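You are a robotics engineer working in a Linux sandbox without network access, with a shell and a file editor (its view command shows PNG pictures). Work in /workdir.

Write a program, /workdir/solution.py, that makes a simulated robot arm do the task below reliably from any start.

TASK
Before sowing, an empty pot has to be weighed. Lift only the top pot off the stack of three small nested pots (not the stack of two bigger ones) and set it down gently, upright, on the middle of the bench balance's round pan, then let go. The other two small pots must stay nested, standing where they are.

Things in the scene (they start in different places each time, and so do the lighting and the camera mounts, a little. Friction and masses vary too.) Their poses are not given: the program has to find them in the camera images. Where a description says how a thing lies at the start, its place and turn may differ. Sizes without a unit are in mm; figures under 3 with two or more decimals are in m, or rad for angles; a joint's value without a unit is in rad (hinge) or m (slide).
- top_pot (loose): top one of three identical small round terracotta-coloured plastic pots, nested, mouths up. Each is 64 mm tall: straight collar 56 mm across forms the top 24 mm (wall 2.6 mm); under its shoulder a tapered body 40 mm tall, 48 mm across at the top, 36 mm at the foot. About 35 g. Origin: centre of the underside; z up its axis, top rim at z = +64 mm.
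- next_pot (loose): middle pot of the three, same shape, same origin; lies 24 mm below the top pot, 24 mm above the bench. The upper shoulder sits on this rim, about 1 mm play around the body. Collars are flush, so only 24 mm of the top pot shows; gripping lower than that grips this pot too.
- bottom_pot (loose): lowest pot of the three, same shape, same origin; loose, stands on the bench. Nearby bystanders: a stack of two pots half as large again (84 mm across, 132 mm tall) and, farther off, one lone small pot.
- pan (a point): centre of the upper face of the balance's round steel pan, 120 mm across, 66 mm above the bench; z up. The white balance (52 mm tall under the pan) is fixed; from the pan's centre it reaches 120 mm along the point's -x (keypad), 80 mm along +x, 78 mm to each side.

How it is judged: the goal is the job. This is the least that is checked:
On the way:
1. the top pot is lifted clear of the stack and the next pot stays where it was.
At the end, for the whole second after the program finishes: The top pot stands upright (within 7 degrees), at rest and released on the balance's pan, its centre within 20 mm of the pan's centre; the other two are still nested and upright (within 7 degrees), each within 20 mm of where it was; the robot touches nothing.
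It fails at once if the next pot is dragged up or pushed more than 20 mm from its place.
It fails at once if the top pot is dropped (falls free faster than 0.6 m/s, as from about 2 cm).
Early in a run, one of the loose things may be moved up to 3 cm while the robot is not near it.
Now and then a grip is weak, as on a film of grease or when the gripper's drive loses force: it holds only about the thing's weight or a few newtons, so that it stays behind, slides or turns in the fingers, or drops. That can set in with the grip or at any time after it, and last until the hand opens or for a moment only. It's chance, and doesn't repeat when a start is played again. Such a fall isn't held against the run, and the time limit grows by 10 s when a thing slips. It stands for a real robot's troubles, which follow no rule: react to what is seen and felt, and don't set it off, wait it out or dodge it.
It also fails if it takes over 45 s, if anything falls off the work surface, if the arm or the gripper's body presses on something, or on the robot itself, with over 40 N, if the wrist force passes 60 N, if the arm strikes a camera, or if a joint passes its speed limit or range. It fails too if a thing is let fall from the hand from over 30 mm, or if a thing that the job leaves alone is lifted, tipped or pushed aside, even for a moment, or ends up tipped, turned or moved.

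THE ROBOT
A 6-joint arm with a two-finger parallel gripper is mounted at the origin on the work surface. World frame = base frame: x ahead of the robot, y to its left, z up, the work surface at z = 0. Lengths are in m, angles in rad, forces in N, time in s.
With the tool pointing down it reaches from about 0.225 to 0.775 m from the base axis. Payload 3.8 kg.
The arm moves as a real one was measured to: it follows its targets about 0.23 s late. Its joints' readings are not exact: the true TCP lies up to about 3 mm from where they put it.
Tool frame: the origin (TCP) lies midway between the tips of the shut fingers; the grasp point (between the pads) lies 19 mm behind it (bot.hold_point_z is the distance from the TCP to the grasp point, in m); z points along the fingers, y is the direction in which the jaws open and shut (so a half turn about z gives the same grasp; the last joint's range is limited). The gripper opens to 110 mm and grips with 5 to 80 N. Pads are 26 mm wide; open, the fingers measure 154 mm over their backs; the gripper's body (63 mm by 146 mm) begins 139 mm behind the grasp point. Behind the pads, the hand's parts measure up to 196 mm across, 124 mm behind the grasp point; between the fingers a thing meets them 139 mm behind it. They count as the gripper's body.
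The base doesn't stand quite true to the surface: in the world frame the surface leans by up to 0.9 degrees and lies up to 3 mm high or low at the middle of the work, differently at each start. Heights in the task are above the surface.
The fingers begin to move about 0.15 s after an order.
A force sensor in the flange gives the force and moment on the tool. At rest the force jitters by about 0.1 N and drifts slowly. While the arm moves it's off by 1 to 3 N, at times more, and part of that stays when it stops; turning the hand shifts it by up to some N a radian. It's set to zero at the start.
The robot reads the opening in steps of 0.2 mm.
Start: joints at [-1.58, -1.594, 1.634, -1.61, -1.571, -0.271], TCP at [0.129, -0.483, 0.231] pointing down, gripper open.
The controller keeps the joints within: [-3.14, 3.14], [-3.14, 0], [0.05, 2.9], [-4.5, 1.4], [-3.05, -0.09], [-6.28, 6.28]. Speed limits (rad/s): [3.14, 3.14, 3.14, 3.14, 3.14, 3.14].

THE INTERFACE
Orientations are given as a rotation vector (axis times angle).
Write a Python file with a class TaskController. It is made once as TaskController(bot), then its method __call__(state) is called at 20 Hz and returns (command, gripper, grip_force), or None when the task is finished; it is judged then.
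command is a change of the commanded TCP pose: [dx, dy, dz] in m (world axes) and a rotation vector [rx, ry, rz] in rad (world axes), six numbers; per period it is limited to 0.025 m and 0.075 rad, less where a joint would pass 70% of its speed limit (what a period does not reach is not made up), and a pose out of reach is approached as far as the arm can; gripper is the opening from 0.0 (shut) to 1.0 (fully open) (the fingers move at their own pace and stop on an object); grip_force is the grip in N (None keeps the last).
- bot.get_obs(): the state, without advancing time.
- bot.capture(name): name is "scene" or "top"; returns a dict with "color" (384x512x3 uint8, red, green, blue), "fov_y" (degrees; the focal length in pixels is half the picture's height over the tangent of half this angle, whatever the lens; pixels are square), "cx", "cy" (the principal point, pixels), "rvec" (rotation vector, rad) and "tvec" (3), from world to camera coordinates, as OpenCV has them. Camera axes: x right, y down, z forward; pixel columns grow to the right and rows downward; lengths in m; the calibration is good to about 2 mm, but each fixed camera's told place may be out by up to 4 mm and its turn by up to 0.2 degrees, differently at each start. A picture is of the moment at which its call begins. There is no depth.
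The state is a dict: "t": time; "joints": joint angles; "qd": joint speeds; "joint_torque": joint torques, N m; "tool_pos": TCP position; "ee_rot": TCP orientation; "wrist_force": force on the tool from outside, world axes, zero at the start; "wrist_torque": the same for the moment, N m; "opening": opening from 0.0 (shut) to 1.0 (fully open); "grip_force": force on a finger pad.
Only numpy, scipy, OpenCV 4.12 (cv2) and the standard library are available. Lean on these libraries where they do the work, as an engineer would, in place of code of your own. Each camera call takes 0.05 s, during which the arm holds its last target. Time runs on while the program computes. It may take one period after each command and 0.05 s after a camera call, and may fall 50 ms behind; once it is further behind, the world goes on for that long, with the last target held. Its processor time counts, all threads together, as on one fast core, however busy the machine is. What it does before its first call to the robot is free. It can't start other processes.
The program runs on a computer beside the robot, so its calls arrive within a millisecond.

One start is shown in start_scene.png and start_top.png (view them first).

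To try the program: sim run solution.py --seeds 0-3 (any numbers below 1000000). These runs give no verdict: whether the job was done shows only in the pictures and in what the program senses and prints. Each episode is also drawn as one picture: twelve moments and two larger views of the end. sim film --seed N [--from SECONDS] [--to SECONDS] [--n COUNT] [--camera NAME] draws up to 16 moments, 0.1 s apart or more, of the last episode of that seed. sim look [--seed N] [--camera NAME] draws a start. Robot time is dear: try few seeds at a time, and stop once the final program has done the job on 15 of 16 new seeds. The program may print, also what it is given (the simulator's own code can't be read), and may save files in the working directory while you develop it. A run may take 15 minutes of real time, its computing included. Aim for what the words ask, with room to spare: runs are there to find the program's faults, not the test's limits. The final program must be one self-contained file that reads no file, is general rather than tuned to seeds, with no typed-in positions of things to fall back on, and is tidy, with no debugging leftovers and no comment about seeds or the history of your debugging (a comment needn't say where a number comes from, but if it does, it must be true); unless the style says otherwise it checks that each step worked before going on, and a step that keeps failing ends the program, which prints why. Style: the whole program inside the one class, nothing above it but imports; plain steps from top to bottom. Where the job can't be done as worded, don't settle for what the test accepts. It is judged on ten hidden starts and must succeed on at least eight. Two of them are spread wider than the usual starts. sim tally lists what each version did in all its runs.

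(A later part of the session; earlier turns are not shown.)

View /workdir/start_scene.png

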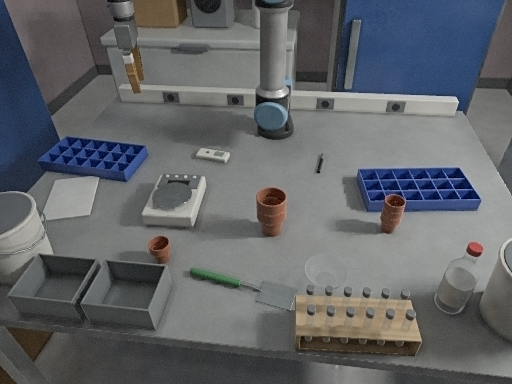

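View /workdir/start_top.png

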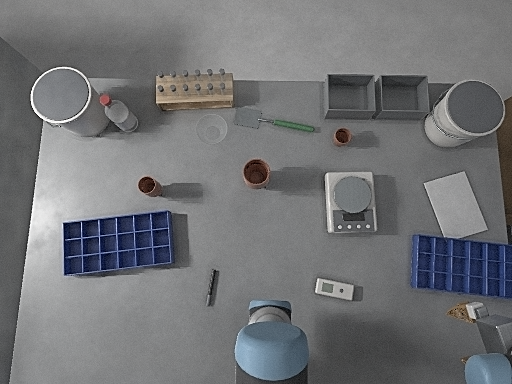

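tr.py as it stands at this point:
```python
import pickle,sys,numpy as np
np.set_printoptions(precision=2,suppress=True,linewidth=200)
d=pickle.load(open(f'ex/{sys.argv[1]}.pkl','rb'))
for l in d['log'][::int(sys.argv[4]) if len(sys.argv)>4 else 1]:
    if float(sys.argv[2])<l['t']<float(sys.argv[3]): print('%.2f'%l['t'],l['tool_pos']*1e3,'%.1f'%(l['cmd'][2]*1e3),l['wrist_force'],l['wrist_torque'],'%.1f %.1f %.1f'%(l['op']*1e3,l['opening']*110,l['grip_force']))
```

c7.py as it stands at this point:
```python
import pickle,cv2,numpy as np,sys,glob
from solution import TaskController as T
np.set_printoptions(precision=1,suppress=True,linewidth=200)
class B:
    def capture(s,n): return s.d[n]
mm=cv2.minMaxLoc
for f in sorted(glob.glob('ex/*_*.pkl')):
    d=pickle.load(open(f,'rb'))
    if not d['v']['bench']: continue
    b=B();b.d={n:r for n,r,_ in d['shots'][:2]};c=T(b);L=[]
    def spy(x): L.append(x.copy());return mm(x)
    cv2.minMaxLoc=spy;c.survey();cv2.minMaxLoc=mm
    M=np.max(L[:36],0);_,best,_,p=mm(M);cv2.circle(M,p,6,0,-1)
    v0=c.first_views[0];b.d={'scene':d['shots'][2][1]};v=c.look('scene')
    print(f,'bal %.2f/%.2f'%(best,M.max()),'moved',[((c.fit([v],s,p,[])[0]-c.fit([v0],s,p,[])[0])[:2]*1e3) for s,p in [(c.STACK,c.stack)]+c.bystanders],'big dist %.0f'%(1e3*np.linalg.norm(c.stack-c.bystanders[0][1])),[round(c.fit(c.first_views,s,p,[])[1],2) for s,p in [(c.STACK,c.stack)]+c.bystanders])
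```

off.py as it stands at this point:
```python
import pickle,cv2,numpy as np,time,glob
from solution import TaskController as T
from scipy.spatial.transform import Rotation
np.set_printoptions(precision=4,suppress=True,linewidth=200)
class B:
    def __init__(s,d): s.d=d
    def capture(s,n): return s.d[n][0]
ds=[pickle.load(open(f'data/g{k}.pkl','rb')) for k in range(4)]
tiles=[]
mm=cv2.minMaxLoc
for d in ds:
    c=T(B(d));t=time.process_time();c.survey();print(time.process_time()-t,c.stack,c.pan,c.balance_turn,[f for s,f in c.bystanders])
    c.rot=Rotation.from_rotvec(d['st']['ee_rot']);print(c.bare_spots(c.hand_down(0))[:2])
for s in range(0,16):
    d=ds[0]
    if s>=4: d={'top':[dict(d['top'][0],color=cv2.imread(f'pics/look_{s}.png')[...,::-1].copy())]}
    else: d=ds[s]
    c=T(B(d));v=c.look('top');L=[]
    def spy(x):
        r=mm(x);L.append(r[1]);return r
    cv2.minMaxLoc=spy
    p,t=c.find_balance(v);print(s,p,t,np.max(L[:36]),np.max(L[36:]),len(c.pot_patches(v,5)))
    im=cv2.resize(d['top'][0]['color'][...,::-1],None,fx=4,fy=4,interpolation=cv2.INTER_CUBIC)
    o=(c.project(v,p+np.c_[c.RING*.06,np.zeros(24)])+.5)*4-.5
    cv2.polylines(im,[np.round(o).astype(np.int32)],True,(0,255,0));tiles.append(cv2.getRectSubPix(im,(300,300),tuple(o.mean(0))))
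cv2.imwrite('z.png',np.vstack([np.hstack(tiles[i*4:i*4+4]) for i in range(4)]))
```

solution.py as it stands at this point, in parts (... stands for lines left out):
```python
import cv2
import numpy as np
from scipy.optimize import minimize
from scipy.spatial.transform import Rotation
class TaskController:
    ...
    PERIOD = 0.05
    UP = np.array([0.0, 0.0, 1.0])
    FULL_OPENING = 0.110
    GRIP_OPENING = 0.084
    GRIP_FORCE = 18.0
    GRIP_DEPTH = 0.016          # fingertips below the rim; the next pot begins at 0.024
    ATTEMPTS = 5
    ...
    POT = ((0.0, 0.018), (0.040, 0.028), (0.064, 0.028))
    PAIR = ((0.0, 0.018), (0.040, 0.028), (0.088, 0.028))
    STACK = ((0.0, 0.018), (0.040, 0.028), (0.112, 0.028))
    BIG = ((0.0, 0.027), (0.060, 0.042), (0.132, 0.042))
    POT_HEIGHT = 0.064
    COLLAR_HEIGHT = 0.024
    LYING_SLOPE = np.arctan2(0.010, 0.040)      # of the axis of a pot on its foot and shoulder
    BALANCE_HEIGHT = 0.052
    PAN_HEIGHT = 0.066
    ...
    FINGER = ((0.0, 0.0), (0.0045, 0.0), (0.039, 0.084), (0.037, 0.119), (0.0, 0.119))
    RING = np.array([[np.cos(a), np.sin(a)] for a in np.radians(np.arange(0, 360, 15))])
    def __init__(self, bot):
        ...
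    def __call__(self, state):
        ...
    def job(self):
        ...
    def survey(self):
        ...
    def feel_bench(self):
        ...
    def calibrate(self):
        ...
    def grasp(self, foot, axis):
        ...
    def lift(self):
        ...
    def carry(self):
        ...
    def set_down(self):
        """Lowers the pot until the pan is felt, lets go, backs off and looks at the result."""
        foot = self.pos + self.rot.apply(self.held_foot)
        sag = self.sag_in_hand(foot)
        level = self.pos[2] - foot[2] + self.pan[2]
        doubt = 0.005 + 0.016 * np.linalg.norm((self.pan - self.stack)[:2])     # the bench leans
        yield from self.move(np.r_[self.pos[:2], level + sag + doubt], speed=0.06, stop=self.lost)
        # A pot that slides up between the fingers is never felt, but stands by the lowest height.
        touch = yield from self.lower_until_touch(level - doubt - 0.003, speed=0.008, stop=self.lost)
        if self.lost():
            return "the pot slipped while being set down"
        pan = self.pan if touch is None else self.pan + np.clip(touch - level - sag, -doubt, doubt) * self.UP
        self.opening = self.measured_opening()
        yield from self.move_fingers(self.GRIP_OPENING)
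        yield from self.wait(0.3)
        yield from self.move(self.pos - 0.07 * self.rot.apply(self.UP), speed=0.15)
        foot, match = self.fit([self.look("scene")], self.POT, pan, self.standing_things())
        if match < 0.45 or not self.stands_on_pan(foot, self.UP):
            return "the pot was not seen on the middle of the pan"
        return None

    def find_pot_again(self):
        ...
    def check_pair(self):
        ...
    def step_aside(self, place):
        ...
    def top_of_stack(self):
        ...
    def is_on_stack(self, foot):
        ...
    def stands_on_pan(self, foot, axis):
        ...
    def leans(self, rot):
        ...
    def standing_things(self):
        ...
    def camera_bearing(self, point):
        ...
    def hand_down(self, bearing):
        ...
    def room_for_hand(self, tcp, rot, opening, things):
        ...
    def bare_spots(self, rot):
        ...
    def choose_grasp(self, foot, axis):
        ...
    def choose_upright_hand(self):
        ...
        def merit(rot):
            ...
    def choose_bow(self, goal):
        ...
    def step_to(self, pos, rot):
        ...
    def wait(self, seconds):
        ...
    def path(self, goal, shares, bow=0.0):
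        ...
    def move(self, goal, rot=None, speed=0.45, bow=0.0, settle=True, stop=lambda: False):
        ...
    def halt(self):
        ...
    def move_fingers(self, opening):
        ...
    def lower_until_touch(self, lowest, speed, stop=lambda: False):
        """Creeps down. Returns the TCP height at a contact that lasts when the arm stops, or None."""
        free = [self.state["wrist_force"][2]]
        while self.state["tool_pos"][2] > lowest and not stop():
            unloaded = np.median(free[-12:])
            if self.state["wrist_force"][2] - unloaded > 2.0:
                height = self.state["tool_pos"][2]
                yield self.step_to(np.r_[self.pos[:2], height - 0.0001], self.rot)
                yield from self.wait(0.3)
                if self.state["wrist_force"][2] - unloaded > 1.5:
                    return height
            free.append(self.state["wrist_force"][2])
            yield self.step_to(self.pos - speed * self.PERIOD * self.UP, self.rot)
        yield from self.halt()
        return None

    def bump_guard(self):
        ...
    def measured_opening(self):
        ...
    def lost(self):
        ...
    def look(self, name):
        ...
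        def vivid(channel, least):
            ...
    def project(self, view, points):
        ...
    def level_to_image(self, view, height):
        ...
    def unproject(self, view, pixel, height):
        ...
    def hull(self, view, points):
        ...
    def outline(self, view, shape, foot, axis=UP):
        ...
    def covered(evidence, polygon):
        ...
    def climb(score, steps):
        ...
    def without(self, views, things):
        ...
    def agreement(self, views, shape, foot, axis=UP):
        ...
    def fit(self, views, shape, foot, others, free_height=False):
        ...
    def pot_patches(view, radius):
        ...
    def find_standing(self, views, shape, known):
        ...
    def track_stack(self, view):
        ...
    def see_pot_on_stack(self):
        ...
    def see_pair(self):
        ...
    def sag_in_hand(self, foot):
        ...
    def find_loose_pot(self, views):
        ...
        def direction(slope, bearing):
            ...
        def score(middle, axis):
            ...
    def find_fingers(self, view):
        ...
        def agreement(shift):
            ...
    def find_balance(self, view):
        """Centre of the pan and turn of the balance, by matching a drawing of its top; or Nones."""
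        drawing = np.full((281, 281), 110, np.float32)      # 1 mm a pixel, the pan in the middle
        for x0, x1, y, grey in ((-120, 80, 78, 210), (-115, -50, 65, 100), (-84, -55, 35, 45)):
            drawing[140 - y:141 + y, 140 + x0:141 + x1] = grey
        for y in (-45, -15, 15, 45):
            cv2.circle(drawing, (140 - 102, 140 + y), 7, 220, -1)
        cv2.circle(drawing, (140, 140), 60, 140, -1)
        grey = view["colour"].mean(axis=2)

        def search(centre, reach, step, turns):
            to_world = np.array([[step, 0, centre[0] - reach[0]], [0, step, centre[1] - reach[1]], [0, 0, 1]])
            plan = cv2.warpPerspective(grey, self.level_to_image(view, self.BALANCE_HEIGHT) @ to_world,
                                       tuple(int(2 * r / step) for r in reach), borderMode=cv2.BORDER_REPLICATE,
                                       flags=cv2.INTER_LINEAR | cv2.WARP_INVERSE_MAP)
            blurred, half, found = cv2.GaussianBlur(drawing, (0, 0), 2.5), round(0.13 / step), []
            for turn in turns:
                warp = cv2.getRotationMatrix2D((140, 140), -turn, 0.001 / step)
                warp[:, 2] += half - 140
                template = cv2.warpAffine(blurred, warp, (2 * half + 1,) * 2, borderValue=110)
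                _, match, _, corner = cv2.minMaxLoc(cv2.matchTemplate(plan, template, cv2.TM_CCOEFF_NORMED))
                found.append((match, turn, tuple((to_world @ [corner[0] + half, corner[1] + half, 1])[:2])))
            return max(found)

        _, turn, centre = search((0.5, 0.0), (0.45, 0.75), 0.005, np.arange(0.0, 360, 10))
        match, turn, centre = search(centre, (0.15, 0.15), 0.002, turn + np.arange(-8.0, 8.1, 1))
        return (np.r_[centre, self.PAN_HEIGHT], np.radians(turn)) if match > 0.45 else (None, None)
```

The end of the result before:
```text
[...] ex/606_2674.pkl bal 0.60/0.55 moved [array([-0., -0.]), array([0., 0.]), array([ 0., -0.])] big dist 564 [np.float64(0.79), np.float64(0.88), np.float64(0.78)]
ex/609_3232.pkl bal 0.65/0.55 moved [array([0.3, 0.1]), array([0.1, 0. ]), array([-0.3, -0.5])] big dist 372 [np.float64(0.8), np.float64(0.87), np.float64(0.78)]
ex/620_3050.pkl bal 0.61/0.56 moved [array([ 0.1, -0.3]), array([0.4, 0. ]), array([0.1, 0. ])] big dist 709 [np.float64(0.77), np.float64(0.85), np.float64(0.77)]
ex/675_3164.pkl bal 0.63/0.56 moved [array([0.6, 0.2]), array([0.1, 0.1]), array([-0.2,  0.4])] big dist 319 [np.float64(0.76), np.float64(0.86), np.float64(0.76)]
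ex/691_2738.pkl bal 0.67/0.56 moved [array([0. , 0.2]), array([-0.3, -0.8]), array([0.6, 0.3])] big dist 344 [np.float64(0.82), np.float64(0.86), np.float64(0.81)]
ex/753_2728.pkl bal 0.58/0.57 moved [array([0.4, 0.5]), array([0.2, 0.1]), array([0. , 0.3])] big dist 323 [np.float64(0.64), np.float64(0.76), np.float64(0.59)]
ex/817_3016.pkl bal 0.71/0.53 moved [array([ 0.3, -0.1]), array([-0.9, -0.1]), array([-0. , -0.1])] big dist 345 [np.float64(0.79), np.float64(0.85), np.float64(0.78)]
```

```bash
cd /workdir; python3 tr.py 239_2927 15.4 21.5 2 | cut -c1-120; cat > c8.py <<'E'
import pickle,cv2,numpy as np,sys,glob
src=open('solution.py').read()
D=[pickle.load(open(f,'rb'))['shots'][1][1] for f in sorted(glob.glob('ex/*_*.pkl'))]
D+=[dict(D[0],color=cv2.imread(f'pics/look_{s}.png')[...,::-1].copy()) for s in(13,14,15)]
class B:
    def capture(s,n): return s.r
mm=cv2.minMaxLoc
for sig in(0,.02,.012,.008):
    s=src if not sig else src.replace("cv2.matchTemplate(plan, template,",f"cv2.matchTemplate(*[x-cv2.GaussianBlur(x,(0,0),{sig}/step) for x in(plan,template)],")
    ns={};exec(s,ns);out=[];P=[]
    for r in D:
        b=B();b.r=r;c=ns['TaskController'](b);L=[]
        def spy(x): L.append(x.copy());return mm(x)
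        cv2.minMaxLoc=spy;p,_=c.find_balance(c.look('top'));cv2.minMaxLoc=mm
        M=np.max(L[:36],0);_,best,_,q=mm(M);cv2.circle(M,q,6,0,-1);out.append((best,M.max(),np.max(L[36:])));P.append(p[:2] if p is not None else [0,0])
    o=np.array(out);P=np.array(P)
    if not sig:P0=P
    print(sig,o.min(0),o.max(0),(o[:,0]-o[:,1]).min(),((P-P0)*1e3).round().astype(int).tolist())
E
python3 c8.py
```

```text
15.41 [ 494.49 -287.32  125.38] 124.3 [ 0.39 -0.45  0.08] [-0.01 -0.01  0.01] 0.0 52.4 17.4
15.51 [ 494.51 -287.33  124.95] 123.5 [ 0.29 -0.57  0.08] [-0.02 -0.01  0.  ] 0.0 52.4 17.4
15.61 [ 494.52 -287.34  124.51] 122.7 [ 0.42 -0.46  0.17] [-0. -0.  0.] 0.0 52.4 17.4
15.71 [ 494.51 -287.34  123.9 ] 121.9 [ 0.32 -0.29  0.16] [-0.01 -0.    0.01] 0.0 52.4 17.4
15.81 [ 494.52 -287.34  123.19] 121.1 [ 0.6  -0.67  0.24] [-0.02 -0.    0.  ] 0.0 52.4 17.4
15.91 [ 494.51 -287.34  122.43] 120.3 [ 0.96 -0.37  0.43] [-0.01 -0.01  0.01] 0.0 52.4 17.4
16.01 [ 494.51 -287.34  121.65] 119.5 [ 0.48 -0.22  0.03] [-0.01 -0.01  0.01] 0.0 52.4 17.4
16.11 [ 494.51 -287.33  120.85] 118.7 [ 0.44 -0.38 -0.01] [-0.01 -0.01  0.  ] 0.0 52.4 17.4
16.21 [ 494.51 -287.34  120.05] 117.9 [ 0.39 -0.05 -0.07] [-0.01 -0.01 -0.  ] 0.0 52.4 17.4
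16.31 [ 494.51 -287.34  119.26] 117.1 [ 0.07 -0.4   0.15] [-0. -0.  0.] 0.0 52.4 17.4
16.41 [ 494.51 -287.34  118.45] 116.3 [ 0.28 -0.27  0.22] [-0.02 -0.    0.  ] 0.0 52.4 17.4
16.51 [ 494.51 -287.33  117.66] 115.5 [ 0.07 -0.5   0.13] [-0.01 -0.01  0.  ] 0.0 52.4 17.4
16.61 [ 494.51 -287.34  116.86] 114.7 [ 0.49 -0.27  0.2 ] [-0.02 -0.01  0.01] 0.0 52.4 17.4
16.71 [ 494.51 -287.34  116.06] 113.9 [ 0.44 -0.29 -0.06] [-0.01  0.    0.01] 0.0 52.4 17.4
16.81 [ 494.51 -287.34  115.25] 113.1 [ 0.49 -0.62 -0.17] [-0.01 -0.    0.  ] 0.0 52.4 17.4
16.91 [ 494.51 -287.34  114.46] 112.3 [ 0.37 -0.49 -0.21] [-0.02 -0.   -0.  ] 0.0 52.4 17.4
17.01 [ 494.51 -287.34  113.65] 111.5 [ 0.59 -0.8  -0.17] [-0.01 -0.    0.  ] 0.0 52.4 17.4
17.11 [ 494.51 -287.34  112.86] 110.7 [ 0.4  -0.43 -0.21] [-0.01  0.    0.  ] 0.0 52.4 17.4
17.21 [ 494.51 -287.33  112.05] 109.9 [ 0.22 -0.44 -0.15] [-0.01 -0.   -0.  ] 0.0 52.4 17.4
17.31 [ 494.51 -287.34  111.26] 109.1 [ 0.53 -0.47  0.14] [-0.01  0.    0.  ] 0.0 52.4 17.4
17.41 [ 494.51 -287.34  110.45] 108.3 [ 0.27 -0.57 -0.21] [-0.   -0.02 -0.  ] 0.0 52.4 17.4
17.51 [ 494.51 -287.34  109.65] 107.5 [ 0.39 -0.25  0.09] [-0.02 -0.01  0.01] 0.0 52.4 17.4
17.61 [ 494.55 -287.39  108.92] 106.7 [ 0.76 -0.76  1.82] [-0.13 -0.04 -0.  ] 0.0 52.4 17.4
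17.71 [ 494.61 -287.48  108.24] 108.5 [ 0.58 -0.82  1.69] [-0.15 -0.04  0.  ] 0.0 52.6 17.4
17.81 [ 494.59 -287.47  107.98] 108.5 [ 0.43 -0.73  0.56] [-0.13 -0.05  0.01] 0.0 52.6 17.4
17.91 [ 494.51 -287.34  108.11] 108.5 [ 0.06 -0.33 -0.23] [-0.01  0.   -0.  ] 0.0 52.6 17.4
18.01 [ 494.51 -287.34  108.3 ] 108.1 [ 0.09 -0.5  -0.13] [-0.02  0.    0.01] 0.0 52.6 17.4
18.11 [ 494.51 -287.34  108.38] 107.3 [ 0.11 -0.59  0.04] [-0.02 -0.   -0.  ] 0.0 52.6 17.4
18.21 [ 494.52 -287.35  108.17] 106.5 [-0.01 -0.53 -0.29] [-0.01 -0.    0.01] 0.0 52.6 17.4
18.31 [ 494.58 -287.44  107.77] 107.7 [-0.08 -0.69  2.09] [-0.08  0.04  0.01] 0.0 52.6 17.5
18.41 [ 494.6  -287.46  107.27] 107.7 [ 0.09 -0.61  2.18] [-0.12 -0.04  0.01] 0.0 52.6 17.5
18.51 [ 494.57 -287.42  107.33] 107.7 [ 0.13 -0.65  0.59] [-0.06 -0.03  0.01] 0.0 52.6 17.4
18.61 [ 494.51 -287.34  107.43] 107.7 [ 0.13 -0.26  0.29] [-0.02 -0.01  0.  ] 0.0 52.6 17.4
18.71 [ 494.51 -287.33  107.54] 106.9 [-0.03 -0.29  0.19] [-0.01 -0.01 -0.  ] 0.0 52.6 17.4
18.81 [ 494.52 -287.35  107.48] 106.1 [ 0.17 -0.12  0.15] [-0.01  0.    0.01] 0.0 52.6 17.4
18.91 [ 494.55 -287.37  107.17] 107.1 [-0.5   0.17  2.4 ] [ 0.17  0.17 -0.  ] 0.0 52.6 17.5
19.01 [ 494.57 -287.37  106.73] 107.1 [ 0.13 -0.    2.21] [ 0.09  0.05 -0.  ] 0.0 52.6 17.4
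19.11 [ 494.56 -287.36  106.78] 107.1 [ 0.55 -0.13  0.61] [-0.03 -0.04 -0.  ] 0.0 52.6 17.4
19.21 [ 494.51 -287.34  106.87] 107.1 [ 0.33 -0.34  0.17] [-0.02  0.    0.01] 0.0 52.6 17.4
19.31 [ 494.51 -287.33  106.95] 106.3 [ 0.44 -0.46  0.25] [-0.01 -0.   -0.  ] 0.0 52.6 17.4
19.41 [ 494.52 -287.35  106.9 ] 105.5 [ 0.33 -0.3   0.29] [-0.01 -0.   -0.  ] 0.0 52.6 17.4
19.51 [ 494.56 -287.37  106.6 ] 104.7 [ 0.06 -0.2   2.19] [0.15 0.11 0.  ] 0.0 52.8 17.4
19.61 [ 494.59 -287.36  106.03] 103.9 [0.52 0.26 2.13] [0.13 0.06 0.  ] 0.0 52.8 17.4
19.71 [ 494.59 -287.38  105.33] 103.1 [ 0.16 -0.07  2.23] [0.1  0.05 0.01] 0.0 52.8 17.5
19.81 [ 494.6  -287.38  104.59] 102.3 [-0.12  0.26  2.82] [0.2  0.1  0.02] 0.0 52.8 17.6
19.91 [ 494.62 -287.38  103.86] 101.5 [-0.01  0.38  3.66] [0.26 0.14 0.01] 0.0 53.0 17.5
20.01 [ 494.65 -287.39  103.11] 103.4 [0.46 0.17 2.33] [0.14 0.04 0.  ] 0.0 53.0 17.0
20.11 [ 494.59 -287.38  102.76] 103.4 [ 0.86 -0.68  0.63] [-0.04 -0.08  0.  ] 0.0 53.0 17.4
20.21 [ 494.51 -287.34  102.95] 103.4 [ 0.57 -0.58 -0.13] [-0.01 -0.01 -0.  ] 0.0 53.0 17.4
20.31 [ 494.51 -287.34  103.17] 103.0 [ 0.61 -0.53 -0.1 ] [-0.01 -0.01 -0.01] 0.0 53.0 17.4
20.41 [ 494.51 -287.34  103.26] 102.2 [ 0.46 -0.4  -0.05] [-0.01 -0.   -0.01] 0.0 53.0 17.4
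20.51 [ 494.52 -287.34  103.05] 101.4 [ 0.27 -0.45 -0.2 ] [-0.01 -0.   -0.01] 0.0 53.0 17.4
20.61 [ 494.54 -287.36  102.6 ] 100.6 [-0.26 -0.04  1.98] [0.13 0.1  0.01] 0.0 53.0 17.4
20.71 [ 494.59 -287.39  102.01] 99.8 [-0.06  0.04  1.74] [0.07 0.04 0.01] 0.0 53.0 17.4
20.81 [ 494.6  -287.4   101.28] 99.0 [ 0.05 -0.18  1.64] [0.03 0.02 0.  ] 0.0 53.0 17.4
20.91 [ 494.67 -287.47  100.75] 100.8 [-2.05  1.73  9.21] [0.66 0.68 0.02] 0.0 53.0 18.0
21.01 [ 494.71 -287.47  100.78] 100.8 [-1.82  1.58  8.6 ] [0.63 0.7  0.02] 0.0 53.0 18.0
21.11 [ 494.67 -287.45  100.91] 100.8 [-0.92  0.93  5.33] [0.36 0.39 0.01] 0.0 53.0 18.0
21.21 [ 494.64 -287.43  100.96] 100.8 [-0.57  0.48  3.77] [0.21 0.24 0.02] 53.0 53.0 18.0
21.31 [ 494.62 -287.42  100.99] 100.8 [-0.29  0.47  3.12] [0.15 0.14 0.02] 58.7 53.0 18.0
21.41 [ 494.62 -287.42  101.01] 100.8 [-0.22  0.32  2.87] [0.12 0.11 0.02] 64.3 53.0 18.0
0 [0.57470113 0.53016132 0.60123003] [0.73775709 0.58117926 0.75587356] 0.013879179954528809 [[0, 0], [0, 0], [0, 0], [0, 0], [0, 0], [0, 0], [0, 0], [0, 0], [0, 0], [0, 0], [0, 0], [0, 0], [0, 0], [0, 0], [0, 0], [0, 0], [0, 0], [0, 0], [0, 0], [0, 0], [0, 0], [0, 0], [0, 0], [0, 0]]
0.02 [0.49590296 0.36563167 0.6238296 ] [0.76461363 0.49066046 0.79871768] 0.1302712857723236 [[0, 0], [0, -2], [-2, 0], [0, -2], [0, -1], [0, -1], [0, 0], [0, 0], [0, 0], [0, -2], [0, 0], [0, 0], [0, -2], [-2, 0], [0, -2], [0, -1], [0, 0], [0, 0], [0, -2], [0, 0], [0, 0], [0, 0], [-1, 0], [0, 0]]
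0.012 [0.41200474 0.30996877 0.57864553] [0.72508991 0.43513137 0.76040858] 0.10203596949577332 [[0, 0], [0, -1], [-2, 0], [-2, -2], [0, -1], [0, -2], [0, 0], [0, 0], [0, 0], [0, -2], [0, 0], [0, 0], [0, -2], [-2, 0], [0, -2], [0, -1], [0, 0], [0, 0], [0, -2], [0, -2], [0, 0], [0, 0], [-1, 0], [-2, 0]]
0.008 [0.34513581 0.26969782 0.53558743] [0.68510008 0.42076921 0.70949948] 0.029410719871520996 [[0, 0], [0, -1], [-2, 0], [-2, -2], [0, -1], [0, -2], [0, 0], [0, 0], [1, 0], [0, -2], [-2, 0], [0, 0], [0, -2], [-2, 0], [0, -2], [0, -1], [0, 0], [0, 0], [0, -2], [0, -2], [0, 0], [0, 0], [-1, 0], [-2, 0]]
```

```bash
cd /workdir; python3 - <<'E'
s=open('solution.py').read()
def rep(a,b,n=1):
    global s
    assert s.count(a)==n,a
    s=s.replace(a,b)
rep('''        def search(centre, reach, step, turns):
''','''        def detail(image, step):
            return image - cv2.GaussianBlur(image, (0, 0), 0.02 / step)     # evens out light and shadow

        def search(centre, reach, step, turns):
''')
rep('''            blurred, half, found = cv2.GaussianBlur(drawing, (0, 0), 2.5), round(0.13 / step), []
''','''            plan, half, found = detail(plan, step), round(0.13 / step), []
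''')
rep('''        grey = view["colour"].mean(axis=2)
''','''        drawing = cv2.GaussianBlur(drawing, (0, 0), 2.5)
        grey = view["colour"].mean(axis=2)
''')
rep("template = cv2.warpAffine(blurred, warp, (2 * half + 1,) * 2, borderValue=110)","template = detail(cv2.warpAffine(drawing, warp, (2 * half + 1,) * 2, borderValue=110), step)")
rep("0.005, np.arange(0.0, 360, 10))","0.004, np.arange(0.0, 360, 5))")
rep("np.arange(-8.0, 8.1, 1)","np.arange(-5.0, 5.1, 1)")
rep("if match > 0.45 else (None, None)","if match > 0.5 else (None, None)")
rep('''"""Creeps down. Returns the TCP height at a contact that lasts when the arm stops, or None."""
        free = [self.state["wrist_force"][2]]
''','''"""Creeps down. Returns the TCP height at a contact that lasts or comes again, or None."""
        free, felt_at = [self.state["wrist_force"][2]], np.inf
''')
rep('''> 1.5:
                    return height
''','''> 1.5 or felt_at - height < 0.002:
                    return height
                felt_at = height
''')
rep("# A pot that slides up between the fingers is never felt, but stands by the lowest height.","# A pot that slides up between the fingers may not be felt, but stands by the lowest height.")
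open('solution.py','w').write(s)
E
sed -i 's/L\[:36\]/L[:72]/;s/L\[36:\]/L[72:]/;s/in(0,.02,.012,.008)/in(0,)/;s/circle(M,q,6/circle(M,q,8/' c8.py; time python3 c8.py; cat solution.py
```

```text
0 [0.60881591 0.37893632 0.62428689] [0.76906049 0.5290494  0.79543048] 0.19495517015457153 [[0, 0], [0, 0], [0, 0], [0, 0], [0, 0], [0, 0], [0, 0], [0, 0], [0, 0], [0, 0], [0, 0], [0, 0], [0, 0], [0, 0], [0, 0], [0, 0], [0, 0], [0, 0], [0, 0], [0, 0], [0, 0], [0, 0], [0, 0], [0, 0]]
import cv2
import numpy as np
from scipy.optimize import minimize
from scipy.spatial.transform import Rotation


class TaskController:
    """Takes the top pot off the small stack and stands it on the balance's pan.

    The steps are generators that yield one arm command per period; job() lists them.
    """

    PERIOD = 0.05
    UP = np.array([0.0, 0.0, 1.0])
    FULL_OPENING = 0.110
    GRIP_OPENING = 0.084
    GRIP_FORCE = 18.0
    GRIP_DEPTH = 0.016          # fingertips below the rim; the next pot begins at 0.024
    ATTEMPTS = 5

    # Outlines, as (height, radius) of the foot, the shoulder and the rim.
    POT = ((0.0, 0.018), (0.040, 0.028), (0.064, 0.028))
    PAIR = ((0.0, 0.018), (0.040, 0.028), (0.088, 0.028))
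    STACK = ((0.0, 0.018), (0.040, 0.028), (0.112, 0.028))
    BIG = ((0.0, 0.027), (0.060, 0.042), (0.132, 0.042))
    POT_HEIGHT = 0.064
    COLLAR_HEIGHT = 0.024
    LYING_SLOPE = np.arctan2(0.010, 0.040)      # of the axis of a pot on its foot and shoulder
    BALANCE_HEIGHT = 0.052
    PAN_HEIGHT = 0.066
    # The flank of a finger, as (outward from the pad, back from the tip).
    FINGER = ((0.0, 0.0), (0.0045, 0.0), (0.039, 0.084), (0.037, 0.119), (0.0, 0.119))
    RING = np.array([[np.cos(a), np.sin(a)] for a in np.radians(np.arange(0, 360, 15))])

    def __init__(self, bot):
        self.bot = bot
        self.state = None
        self.pos = self.rot = None              # the commanded TCP pose
        self.opening = self.FULL_OPENING
        self.shift = {"scene": np.zeros(2), "top": np.zeros(2)}     # camera corrections, pixels
        self.bench = 0.0                        # height of the bench beside the stack
        self.first_views = None                 # both cameras, with the arm out of the way
        self.stack = None                       # foot of the small stack
        self.pan = self.balance_turn = None
        self.bystanders = []                    # (outline, foot) of the pots to keep clear of
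        self.held_foot = self.held_axis = None  # of the gripped pot, in the tool frame
        self.steps = self.job()

    def __call__(self, state):
        self.state = state
        if self.pos is None:
            self.pos, self.rot = np.array(state["tool_pos"]), Rotation.from_rotvec(state["ee_rot"])
        try:
            return next(self.steps), self.opening / self.FULL_OPENING, self.GRIP_FORCE
        except StopIteration:
            return None
        except RuntimeError as reason:
            print(f"Giving up: {reason}.")
            return None

    # ------------------------------------------------------------------ the job

    def job(self):
        self.survey()
        yield from self.feel_bench()
        yield from self.calibrate()
        foot, axis = self.top_of_stack(), self.UP
        for _ in range(self.ATTEMPTS):
            trouble = yield from self.grasp(foot, axis)
            trouble = trouble or (yield from self.lift())
            trouble = trouble or (yield from self.carry())
            trouble = trouble or (yield from self.set_down())
            if not trouble:
                break
            print(f"At {self.state['t']:.1f} s {trouble}.")
            foot, axis = yield from self.find_pot_again()
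            if self.stands_on_pan(foot, axis):
                break
        else:
            raise RuntimeError(f"the pot was not on the pan after {self.ATTEMPTS} attempts")
        yield from self.check_pair()
        print("Done: the pot stands on the pan.")

    def survey(self):
        """Finds the two stacks, the lone pot and the balance while the arm is out of the way."""
        for _ in range(3):
            views = self.first_views = [self.look("scene"), self.look("top")]
            big = self.find_standing(views, self.BIG, [])
            stack = self.find_standing(views, self.STACK, [(self.BIG, big)])
            lone = self.find_standing(views, self.POT, [(self.BIG, big), (self.STACK, stack)])
            self.pan, self.balance_turn = self.find_balance(views[1])
            if big is not None and stack is not None and self.pan is not None:
                self.stack = stack
                self.bystanders = [(s, f) for s, f in ((self.BIG, big), (self.POT, lone)) if f is not None]
                return
        raise RuntimeError("the two stacks and the balance are not all to be seen")

    def feel_bench(self):
        """Touches the bare bench beside the stack: the cameras give heights too roughly."""
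        rot = self.hand_down(self.camera_bearing(self.stack))
        self.opening = 0.0
        for spot in self.bare_spots(rot)[:3]:
            yield from self.move(spot + 0.18 * self.UP, rot, settle=False)
            yield from self.move(spot + 0.018 * self.UP)
            height = yield from self.lower_until_touch(-0.018, speed=0.012)
            yield from self.move(spot + 0.15 * self.UP, settle=False)
            if height is not None and abs(height) < 0.014:
                self.bench = height
                return
        raise RuntimeError("the bench was not felt beside the stack")

    def calibrate(self):
        """Corrects the scene camera by the fingers, then the top camera by the stack."""
        scene, top = self.first_views
        self.opening = self.FULL_OPENING
        for height in (0.150, 0.175, 0.200):
            yield from self.move(np.r_[self.stack[:2], self.bench + height])
            view = self.look("scene")
            shift, match = self.find_fingers(view)
            if match > 0.25:
                break
        else:
            raise RuntimeError("the fingers are not to be seen in the scene camera")
        self.shift["scene"] = shift
        stack, _ = self.fit([scene], self.STACK, np.r_[self.stack[:2], self.bench], self.bystanders)
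        in_top, _ = self.fit([top], self.STACK, stack, self.bystanders)
        pan_pixel = self.project(top, np.r_[self.pan[:2], self.BALANCE_HEIGHT])
        middle = 0.08 * self.UP
        self.shift["top"] = self.project(top, in_top + middle) - self.project(top, stack + middle)
        under_pan = self.unproject(top, pan_pixel, self.bench + self.BALANCE_HEIGHT)
        self.pan = np.r_[under_pan[:2], self.bench + self.PAN_HEIGHT]
        self.bystanders = [(s, self.fit([scene, top], s, f, [(self.STACK, stack)], free_height=True)[0])
                           for s, f in self.bystanders]
        self.stack = stack
        if not self.track_stack(view):
            raise RuntimeError("the stack is no longer to be seen")

    def grasp(self, foot, axis):
        """Takes the pot by its collar. This and the next steps return what went wrong, if anything."""
        tcp, rot, self.opening = self.choose_grasp(foot, axis)
        back = -rot.apply(self.UP)
        if np.linalg.norm((self.pos - tcp)[:2]) > 0.05:
            yield from self.move(tcp + back * (self.bench + 0.19 - tcp[2]) / back[2], rot, settle=False)
        yield from self.move(tcp + 0.036 * back, rot)
        if self.is_on_stack(foot):
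            if not self.track_stack(self.look("scene")):
                return "the stack was not seen under the hand"
            tcp, foot = tcp + self.top_of_stack() - foot, self.top_of_stack()
            yield from self.move(tcp + 0.036 * back)
        if not (yield from self.move(tcp, speed=0.06, stop=self.bump_guard())):
            return "the fingers met something on the way down"
        yield from self.move_fingers(0.050)
        self.opening = 0.0
        yield from self.wait(0.35)
        if not 0.048 < self.measured_opening() < 0.062 or self.state["grip_force"] < 3.0:
            return "the fingers did not close firmly on the collar"
        self.held_foot, self.held_axis = rot.inv().apply(foot - tcp), rot.inv().apply(axis)
        return None

    def lift(self):
        """Draws the pot slowly straight up until its foot is well above the pair's rim."""
        foot = self.pos + self.rot.apply(self.held_foot)
        rise = max(self.bench + 0.115 - foot[2], 0.03)
        yield from self.move(self.pos + rise * self.UP, speed=0.08, stop=self.lost)
        return "the pot slipped while being lifted" if self.lost() else None

    def carry(self):
        """Brings the pot upright over the pan: wide of the big stack if it can, else high above it."""
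        rot = self.choose_upright_hand()
        goal = self.pan + 0.035 * self.UP - rot.apply(self.held_foot)
        bow, room = self.choose_bow(goal)
        if room < 0.10 or self.leans(rot):
            high = self.bench + 0.22
            yield from self.move(np.r_[self.pos[:2], high], speed=0.3, settle=False, stop=self.lost)
            yield from self.move(np.r_[goal[:2], high], rot, speed=0.3, settle=False, stop=self.lost)
            bow = 0.0
        yield from self.move(goal, rot, speed=0.3, bow=bow, stop=self.lost)
        return "the pot slipped while being carried" if self.lost() else None

    def set_down(self):
        """Lowers the pot until the pan is felt, lets go, backs off and looks at the result."""
        foot = self.pos + self.rot.apply(self.held_foot)
        sag = self.sag_in_hand(foot)
        level = self.pos[2] - foot[2] + self.pan[2]
        doubt = 0.005 + 0.016 * np.linalg.norm((self.pan - self.stack)[:2])     # the bench leans
        yield from self.move(np.r_[self.pos[:2], level + sag + doubt], speed=0.06, stop=self.lost)
        # A pot that slides up between the fingers may not be felt, but stands by the lowest height.
        touch = yield from self.lower_until_touch(level - doubt - 0.003, speed=0.008, stop=self.lost)
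        if self.lost():
            return "the pot slipped while being set down"
        pan = self.pan if touch is None else self.pan + np.clip(touch - level - sag, -doubt, doubt) * self.UP
        self.opening = self.measured_opening()
        yield from self.move_fingers(self.GRIP_OPENING)
        yield from self.wait(0.3)
        yield from self.move(self.pos - 0.07 * self.rot.apply(self.UP), speed=0.15)
        foot, match = self.fit([self.look("scene")], self.POT, pan, self.standing_things())
        if match < 0.45 or not self.stands_on_pan(foot, self.UP):
            return "the pot was not seen on the middle of the pan"
        return None

    def find_pot_again(self):
        """Lets go, and returns the foot and the axis of the pot wherever it has come to rest."""
        self.opening = min(self.measured_opening() + 0.012, self.FULL_OPENING)
        yield from self.wait(0.3)
        yield from self.move(np.r_[self.pos[:2], max(self.pos[2], self.bench + 0.17)])
        self.opening = self.FULL_OPENING
        if np.linalg.norm((self.pos - self.stack)[:2]) < 0.03:
            yield from self.wait(0.5)
            if self.see_pot_on_stack():
                return self.top_of_stack(), self.UP
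        yield from self.step_aside(self.pos)
        before = None
        for _ in range(20):
            yield from self.wait(0.25)
            found = self.find_loose_pot([self.look("scene"), self.look("top")])
            if found and before and np.linalg.norm(found[0] - before[0]) < 0.005:
                return found
            before = found
        raise RuntimeError("the pot is not to be seen at rest anywhere")

    def check_pair(self):
        """The other two pots must be where they were; the arm may have to clear the view first."""
        if not self.see_pair():
            yield from self.step_aside(self.stack)
            yield from self.wait(0.3)
            if not self.see_pair():
                raise RuntimeError("the pot is on the pan, but the other two are not seen where they stood")

    def step_aside(self, place):
        """Lifts the hand and swings it to where the arm hides the place from neither camera."""
        bearing = np.arctan2(place[1], place[0])
        aside = np.copysign(max(abs(bearing) + 0.65, 0.95), bearing)
        yield from self.move(np.r_[self.pos[:2], self.bench + 0.24], settle=False)
        lookout = np.array([0.40 * np.cos(aside), 0.40 * np.sin(aside), 0.26])
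        yield from self.move(lookout, self.hand_down(aside), settle=False)

    # ------------------------------------------------------------------ planning

    def top_of_stack(self):
        return self.stack + 2 * self.COLLAR_HEIGHT * self.UP

    def is_on_stack(self, foot):
        return np.linalg.norm(foot - self.top_of_stack()) < 0.015

    def stands_on_pan(self, foot, axis):
        offset = foot - self.pan
        return axis[2] > 0.99 and np.linalg.norm(offset[:2]) < 0.014 and abs(offset[2]) < 0.02

    def leans(self, rot):
        return rot.apply(self.UP)[2] > -0.99

    def standing_things(self):
        return self.bystanders + [(self.PAIR, self.stack)]

    def camera_bearing(self, point):
        """Direction from a point to the scene camera; jaws set across it are seen side by side."""
        camera = self.first_views[0]["place"]
        return np.arctan2(camera[1] - point[1], camera[0] - point[0])

    def hand_down(self, bearing):
        """The hand pointing down, jaws across the bearing: the nearer of the two such turns."""
        turns = [Rotation.from_euler("xz", [np.pi, bearing + half]) for half in (0, np.pi)]
        return min(turns, key=lambda rot: (rot * self.rot.inv()).magnitude())

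    def room_for_hand(self, tcp, rot, opening, things):
        """Least distance from the fingers, the hand and the wrist to the given pots and the balance."""
        points = [[x * width, y * (opening / 2 + part * (0.006 + 0.34 * back)), -back]
                  for back, width in ((0, 0.013), (0.035, 0.013), (0.07, 0.013), (0.11, 0.013), (0.15, 0.032))
                  for x in (-1, 0, 1) for y in (-1, 1) for part in (0, 1)]
        points += [[*(0.06 * spoke), -back] for back in np.arange(0.19, 0.41, 0.04) for spoke in self.RING[::3]]
        points = tcp + rot.apply(points)
        x, y, z = Rotation.from_euler("z", -self.balance_turn).apply(points - self.pan).T
        gaps = [np.max([np.abs(x + 0.020) - 0.100, np.abs(y) - 0.078, z + 0.010], axis=0)]
        for shape, foot in things:
            height, radius = shape[-1]
            offset = points - foot
            gaps.append(np.maximum(np.hypot(offset[:, 0], offset[:, 1]) - radius, offset[:, 2] - height))
        return np.min(gaps)

    def bare_spots(self, rot):
        """Spots on the robot's side of the stack where the top camera shows plain bench, best first."""
        top = self.first_views[1]
        inward = np.arctan2(-self.stack[1], -self.stack[0])
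        ranked = []
        for distance in (0.095, 0.12, 0.15):
            for turn in np.radians(np.arange(-80, 81, 20)):
                spot = self.stack + distance * np.array([np.cos(inward + turn), np.sin(inward + turn), 0])
< truncated lines 289-362 >
...da: False):
        """A smooth move with the given top speed. Returns False if stop() cut it short."""
        start = self.rot
        turn = np.zeros(3) if rot is None else (rot * start.inv()).as_rotvec()
        length = np.linalg.norm(np.diff(self.path(goal, np.linspace(0, 1, 20), bow), axis=0), axis=1).sum()
        seconds = max(1.5 * length / speed, 1.5 * np.linalg.norm(turn) / 1.2, np.sqrt(6 * length / 2.0))
        clock = np.linspace(0, 1, int(seconds / self.PERIOD) + 2)[1:]
        shares = clock * clock * (3 - 2 * clock)
        for share, pos in zip(shares, self.path(goal, shares, bow)):
            if stop():
                yield from self.halt()
                return False
            yield self.step_to(pos, Rotation.from_rotvec(share * turn) * start)
        if not settle:
            return True
        for _ in range(30):
            if stop():
                yield from self.halt()
                return False
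            if np.linalg.norm(self.state["tool_pos"] - self.pos) < 0.0008:
                return True
            yield np.zeros(6)
        raise RuntimeError("the arm does not reach its target")

    def halt(self):
        """Takes the target back to where the lagging arm is."""
        offset = self.state["tool_pos"] - self.pos
        count = int(np.linalg.norm(offset) / 0.02) + 1
        for _ in range(count):
            yield self.step_to(self.pos + offset / count, self.rot)

    def move_fingers(self, opening):
        """Moves the fingers slowly, so that they don't knock the light pots."""
        for self.opening in np.linspace(self.opening, opening, int(abs(opening - self.opening) / 0.003) + 2):
            yield np.zeros(6)

    def lower_until_touch(self, lowest, speed, stop=lambda: False):
        """Creeps down. Returns the TCP height at a contact that lasts or comes again, or None."""
        free, felt_at = [self.state["wrist_force"][2]], np.inf
        while self.state["tool_pos"][2] > lowest and not stop():
            unloaded = np.median(free[-12:])
            if self.state["wrist_force"][2] - unloaded > 2.0:
                height = self.state["tool_pos"][2]
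                yield self.step_to(np.r_[self.pos[:2], height - 0.0001], self.rot)
                yield from self.wait(0.3)
                if self.state["wrist_force"][2] - unloaded > 1.5 or felt_at - height < 0.002:
                    return height
                felt_at = height
            free.append(self.state["wrist_force"][2])
            yield self.step_to(self.pos - speed * self.PERIOD * self.UP, self.rot)
        yield from self.halt()
        return None

    def bump_guard(self):
        unloaded = np.array(self.state["wrist_force"])
        return lambda: np.linalg.norm(self.state["wrist_force"] - unloaded) > 7.0

    def measured_opening(self):
        return self.state["opening"] * self.FULL_OPENING

    def lost(self):
        return self.measured_opening() < 0.040

    # ------------------------------------------------------------------ seeing

    def look(self, name):
        """A picture with its projection, and maps from -1 (no) to 1 (yes) of pot and finger colour."""
        shot = self.bot.capture(name)
        colour = shot["color"].astype(np.float32)
        focal = colour.shape[0] / 2 / np.tan(np.radians(shot["fov_y"]) / 2)
        lens = np.array([[focal, 0, shot["cx"]], [0, focal, shot["cy"]], [0, 0, 1]])
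        turn = Rotation.from_rotvec(shot["rvec"]).as_matrix()
        tint = np.median(colour[96:288:4, 128:384:4].reshape(-1, 3), axis=0)    # the grey bench
        colour *= tint.mean() / tint
        red, green, blue = cv2.split(cv2.GaussianBlur(colour, (0, 0), 0.7))
        warmth = red - (green + blue) / 2
        redness = red - green - 0.27 * (green - blue)       # about zero on grey and on the blue trays
        # Colour is blurred in the pictures: edges take their hue from the vivid pixels next to them,
        # and lie where the colour has fallen to half.
        weight = np.maximum(warmth, 0.1) ** 2
        hue = (cv2.GaussianBlur(weight * (green - blue), (0, 0), 1.6)
               / np.maximum(cv2.GaussianBlur(weight * (red - blue), (0, 0), 1.6), 1e-3))

        def vivid(channel, least):
            return np.clip(4 * channel / np.maximum(cv2.dilate(channel, np.ones((7, 7))), least) - 2, -1, 1)
        finger = np.where((hue >= 0.38) & (hue < 0.8), vivid(warmth, 22), -1)
        pot = np.where(hue < 0.38, vivid(redness, 18), np.where(finger > 0, 0, -1))
        return {"name": name, "projection": lens @ np.c_[turn, shot["tvec"]], "place": -turn.T @ shot["tvec"],
                "colour": colour, "bench_grey": tint.mean(),
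                "pot": pot.astype(np.float32), "finger": finger.astype(np.float32)}

    def project(self, view, points):
        image = points @ view["projection"][:, :3].T + view["projection"][:, 3]
        return image[..., :2] / image[..., 2:] + self.shift[view["name"]]

    def level_to_image(self, view, height):
        matrix = view["projection"]
        return np.c_[matrix[:, :2], matrix[:, 2] * height + matrix[:, 3]]

    def unproject(self, view, pixel, height):
        point = np.linalg.solve(self.level_to_image(view, height), np.r_[pixel - self.shift[view["name"]], 1])
        return np.r_[point[:2] / point[2], height]

    def hull(self, view, points):
        return cv2.convexHull(self.project(view, points).astype(np.float32))[:, 0]

    def outline(self, view, shape, foot, axis=UP):
        bearing = np.arctan2(axis[1], axis[0])
        cos, sin = np.cos(bearing), np.sin(bearing)
        ring = self.RING @ [[-sin, cos, 0], [axis[2] * cos, axis[2] * sin, -np.hypot(axis[0], axis[1])]]
        return self.hull(view, np.vstack([foot + height * axis + radius * ring for height, radius in shape]))

    @staticmethod
    def covered(evidence, polygon):
        """Sum of a map within a polygon, drawn finer than the pixels, and the polygon's area."""
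        corner = np.floor(polygon.min(axis=0)) - 1
        size = np.minimum(np.ceil(polygon.max(axis=0)) - corner + 2, 150).astype(int)
        mask = np.zeros(4 * size[::-1], np.uint8)
        cv2.fillConvexPoly(mask, np.round(64 * (polygon - corner) + 24).astype(np.int32), 255, shift=4)
        mask = cv2.resize(mask, tuple(size), interpolation=cv2.INTER_AREA) / 255
        patch = cv2.getRectSubPix(evidence, tuple(size), tuple(corner + (size - 1) / 2))
        return np.array([(mask * patch).sum(), mask.sum()])

    @staticmethod
    def climb(score, steps):
        """The offset from zero that scores highest, searched with the given first steps."""
        start = np.zeros(len(steps))
        options = {"initial_simplex": np.vstack([start, np.eye(len(steps))]), "xatol": 0.04, "fatol": 1.0,
                   "maxfev": 50 * len(steps)}
        return steps * minimize(lambda x: -score(x * steps), start, method="Nelder-Mead", options=options).x

    def without(self, views, things):
        """The views with known pots blanked, so that they count neither for nor against a fit."""
        views = [dict(view, pot=view["pot"].copy()) for view in views]
        for view in views:
            for shape, foot in things:
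                if foot is not None:
                    mask = np.zeros(view["pot"].shape, np.uint8)
                    cv2.fillConvexPoly(mask, np.round(self.outline(view, shape, foot)).astype(np.int32), 1)
                    near = cv2.dilate(mask, np.ones((5, 5))) > 0
                    view["pot"][near & (view["pot"] > 0)] = 0
        return views

    def agreement(self, views, shape, foot, axis=UP):
        return sum(self.covered(view["pot"], self.outline(view, shape, foot, axis)) for view in views)

    def fit(self, views, shape, foot, others, free_height=False):
        """Moves a standing shape onto the pot colour. Returns its foot and the match, 1 at best."""
        views = self.without(views, others)
        free = np.eye(3)[:3 if free_height else 2]
        foot = foot + self.climb(lambda d: self.agreement(views, shape, foot + d @ free)[0],
                                 np.full(len(free), 0.008)) @ free
        return foot, np.divide(*self.agreement(views, shape, foot))

    @staticmethod
    def pot_patches(view, radius):
        """Middles of the patches of pot colour that hold a circle of this radius, in pixels."""
        depth = cv2.distanceTransform((view["pot"] > 0).astype(np.uint8), cv2.DIST_L2, 5)
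        return cv2.connectedComponentsWithStats((depth > radius).astype(np.uint8))[3][1:]

    def find_standing(self, views, shape, known):
        """Foot of the best match for a shape standing on the bench, or None."""
        views = self.without(views, known)
        feet = [self.unproject(views[1], pixel, 0.7 * shape[-1][0]) * [1, 1, 0]
                for pixel in self.pot_patches(views[1], 5)]
        fits = [self.fit(views, shape, foot, []) for foot in feet if np.hypot(*foot[:2]) < 1.0]
        foot, match = max(fits, key=lambda entry: entry[1], default=(None, 0))
        return foot if match > 0.45 else None

    def track_stack(self, view):
        """Finds the stack anew near its last place, since it may have been moved. True if found."""
        views = self.without([view], self.bystanders)
        offsets = [np.array([x, y, 0]) for x in (-0.025, 0, 0.025) for y in (-0.025, 0, 0.025)]
        start = self.stack + max(offsets, key=lambda d: self.agreement(views, self.STACK, self.stack + d)[0])
        stack, match = self.fit(views, self.STACK, start, [])
        if match > 0.4:
            self.stack = stack
        return match > 0.4

    def see_pot_on_stack(self):
        """True if pot colour fills the place of a third collar on the pair."""
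        views = self.without([self.look("scene")], self.bystanders)
        collar = self.agreement(views, self.STACK, self.stack) - self.agreement(views, self.PAIR, self.stack)
        return np.divide(*collar) > 0.0

    def see_pair(self):
        foot, match = self.fit([self.look("scene")], self.PAIR, self.stack, self.bystanders)
        return match > 0.4 and np.linalg.norm(foot - self.stack) < 0.015

    def sag_in_hand(self, foot):
        """How far the pot hangs lower than where it was gripped."""
        views = self.without([self.look("scene")], self.standing_things())
        sags = np.arange(0, self.GRIP_DEPTH + 0.004, 0.001)
        return max(sags, key=lambda sag: self.agreement(views, self.POT, foot - sag * self.UP)[0])

    def find_loose_pot(self, views):
        """Foot and axis of the one pot not accounted for, standing, lying or upside down; or None."""
        views = self.without(views, self.standing_things())
        half = self.POT_HEIGHT / 2

        def direction(slope, bearing):
            return np.array([np.cos(slope) * np.cos(bearing), np.cos(slope) * np.sin(bearing), np.sin(slope)])

        def score(middle, axis):
            return self.agreement(views, self.POT, middle - half * axis, axis)[0]

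        middles = [self.unproject(views[1], pixel, self.bench + height)
                   for pixel in self.pot_patches(views[1], 3) for height in np.arange(0.03, 0.13, 0.02)]
        middles = [m for m in middles if np.hypot(*m[:2]) < 0.9] + [self.top_of_stack() + half * self.UP]
        start = max(middles, key=lambda middle: score(middle, self.UP))
        poses = []
        for axis in (self.UP, -self.UP):
            poses.append((start + self.climb(lambda d: score(start + d, axis), np.full(3, 0.006)), axis))
        for bearing in np.radians([0, 90, 180, 270]):
            d = self.climb(lambda d: score(start + d[:3], direction(self.LYING_SLOPE, bearing + d[3])),
                           np.array([0.006, 0.006, 0.006, 0.5]))
            poses.append((start + d[:3], direction(self.LYING_SLOPE, bearing + d[3])))
        middle, axis = max(poses, key=lambda pose: score(*pose))
        if score(middle, axis) < 100:
            return None
        foot = middle - half * axis
        foot[2] = max(foot[2], self.bench + self.POT[0][1] * np.hypot(*axis[:2]) - 0.003)     # not under the bench
        return foot, axis

    def find_fingers(self, view):
        """Pixels from where the two wedge-shaped fingers should appear to where they do, and the match."""
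        rot = Rotation.from_rotvec(self.state["ee_rot"])
        front = np.copysign(0.013, rot.apply([1, 0, 0]) @ (view["place"] - self.state["tool_pos"]))
        hulls = [self.hull(view, self.state["tool_pos"] + rot.apply(
            [[front, side * (self.measured_opening() / 2 + y), -back] for y, back in self.FINGER]))
            for side in (-1, 1)]

        def agreement(shift):
            return sum(self.covered(view["finger"], hull + shift) for hull in hulls)
        shift = self.climb(lambda shift: agreement(shift)[0], np.array([2.0, 2.0]))
        return shift, np.divide(*agreement(shift))

    def find_balance(self, view):
        """Centre of the pan and turn of the balance, by matching a drawing of its top; or Nones."""
        drawing = np.full((281, 281), 110, np.float32)      # 1 mm a pixel, the pan in the middle
        for x0, x1, y, grey in ((-120, 80, 78, 210), (-115, -50, 65, 100), (-84, -55, 35, 45)):
            drawing[140 - y:141 + y, 140 + x0:141 + x1] = grey
        for y in (-45, -15, 15, 45):
            cv2.circle(drawing, (140 - 102, 140 + y), 7, 220, -1)
        cv2.circle(drawing, (140, 140), 60, 140, -1)
        drawing = cv2.GaussianBlur(drawing, (0, 0), 2.5)
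        grey = view["colour"].mean(axis=2)

        def detail(image, step):
            return image - cv2.GaussianBlur(image, (0, 0), 0.02 / step)     # evens out light and shadow

        def search(centre, reach, step, turns):
            to_world = np.array([[step, 0, centre[0] - reach[0]], [0, step, centre[1] - reach[1]], [0, 0, 1]])
            plan = cv2.warpPerspective(grey, self.level_to_image(view, self.BALANCE_HEIGHT) @ to_world,
                                       tuple(int(2 * r / step) for r in reach), borderMode=cv2.BORDER_REPLICATE,
                                       flags=cv2.INTER_LINEAR | cv2.WARP_INVERSE_MAP)
            plan, half, found = detail(plan, step), round(0.13 / step), []
            for turn in turns:
                warp = cv2.getRotationMatrix2D((140, 140), -turn, 0.001 / step)
                warp[:, 2] += half - 140
                template = detail(cv2.warpAffine(drawing, warp, (2 * half + 1,) * 2, borderValue=110), step)
                _, match, _, corner = cv2.minMaxLoc(cv2.matchTemplate(plan, template, cv2.TM_CCOEFF_NORMED))
                found.append((match, turn, tuple((to_world @ [corner[0] + half, corner[1] + half, 1])[:2])))
            return max(found)

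        _, turn, centre = search((0.5, 0.0), (0.45, 0.75), 0.004, np.arange(0.0, 360, 5))
        match, turn, centre = search(centre, (0.15, 0.15), 0.002, turn + np.arange(-5.0, 5.1, 1))
        return (np.r_[centre, self.PAN_HEIGHT], np.radians(turn)) if match > 0.5 else (None, None)

real	0m4.180s
user	0m4.497s
sys	0m0.247s
```

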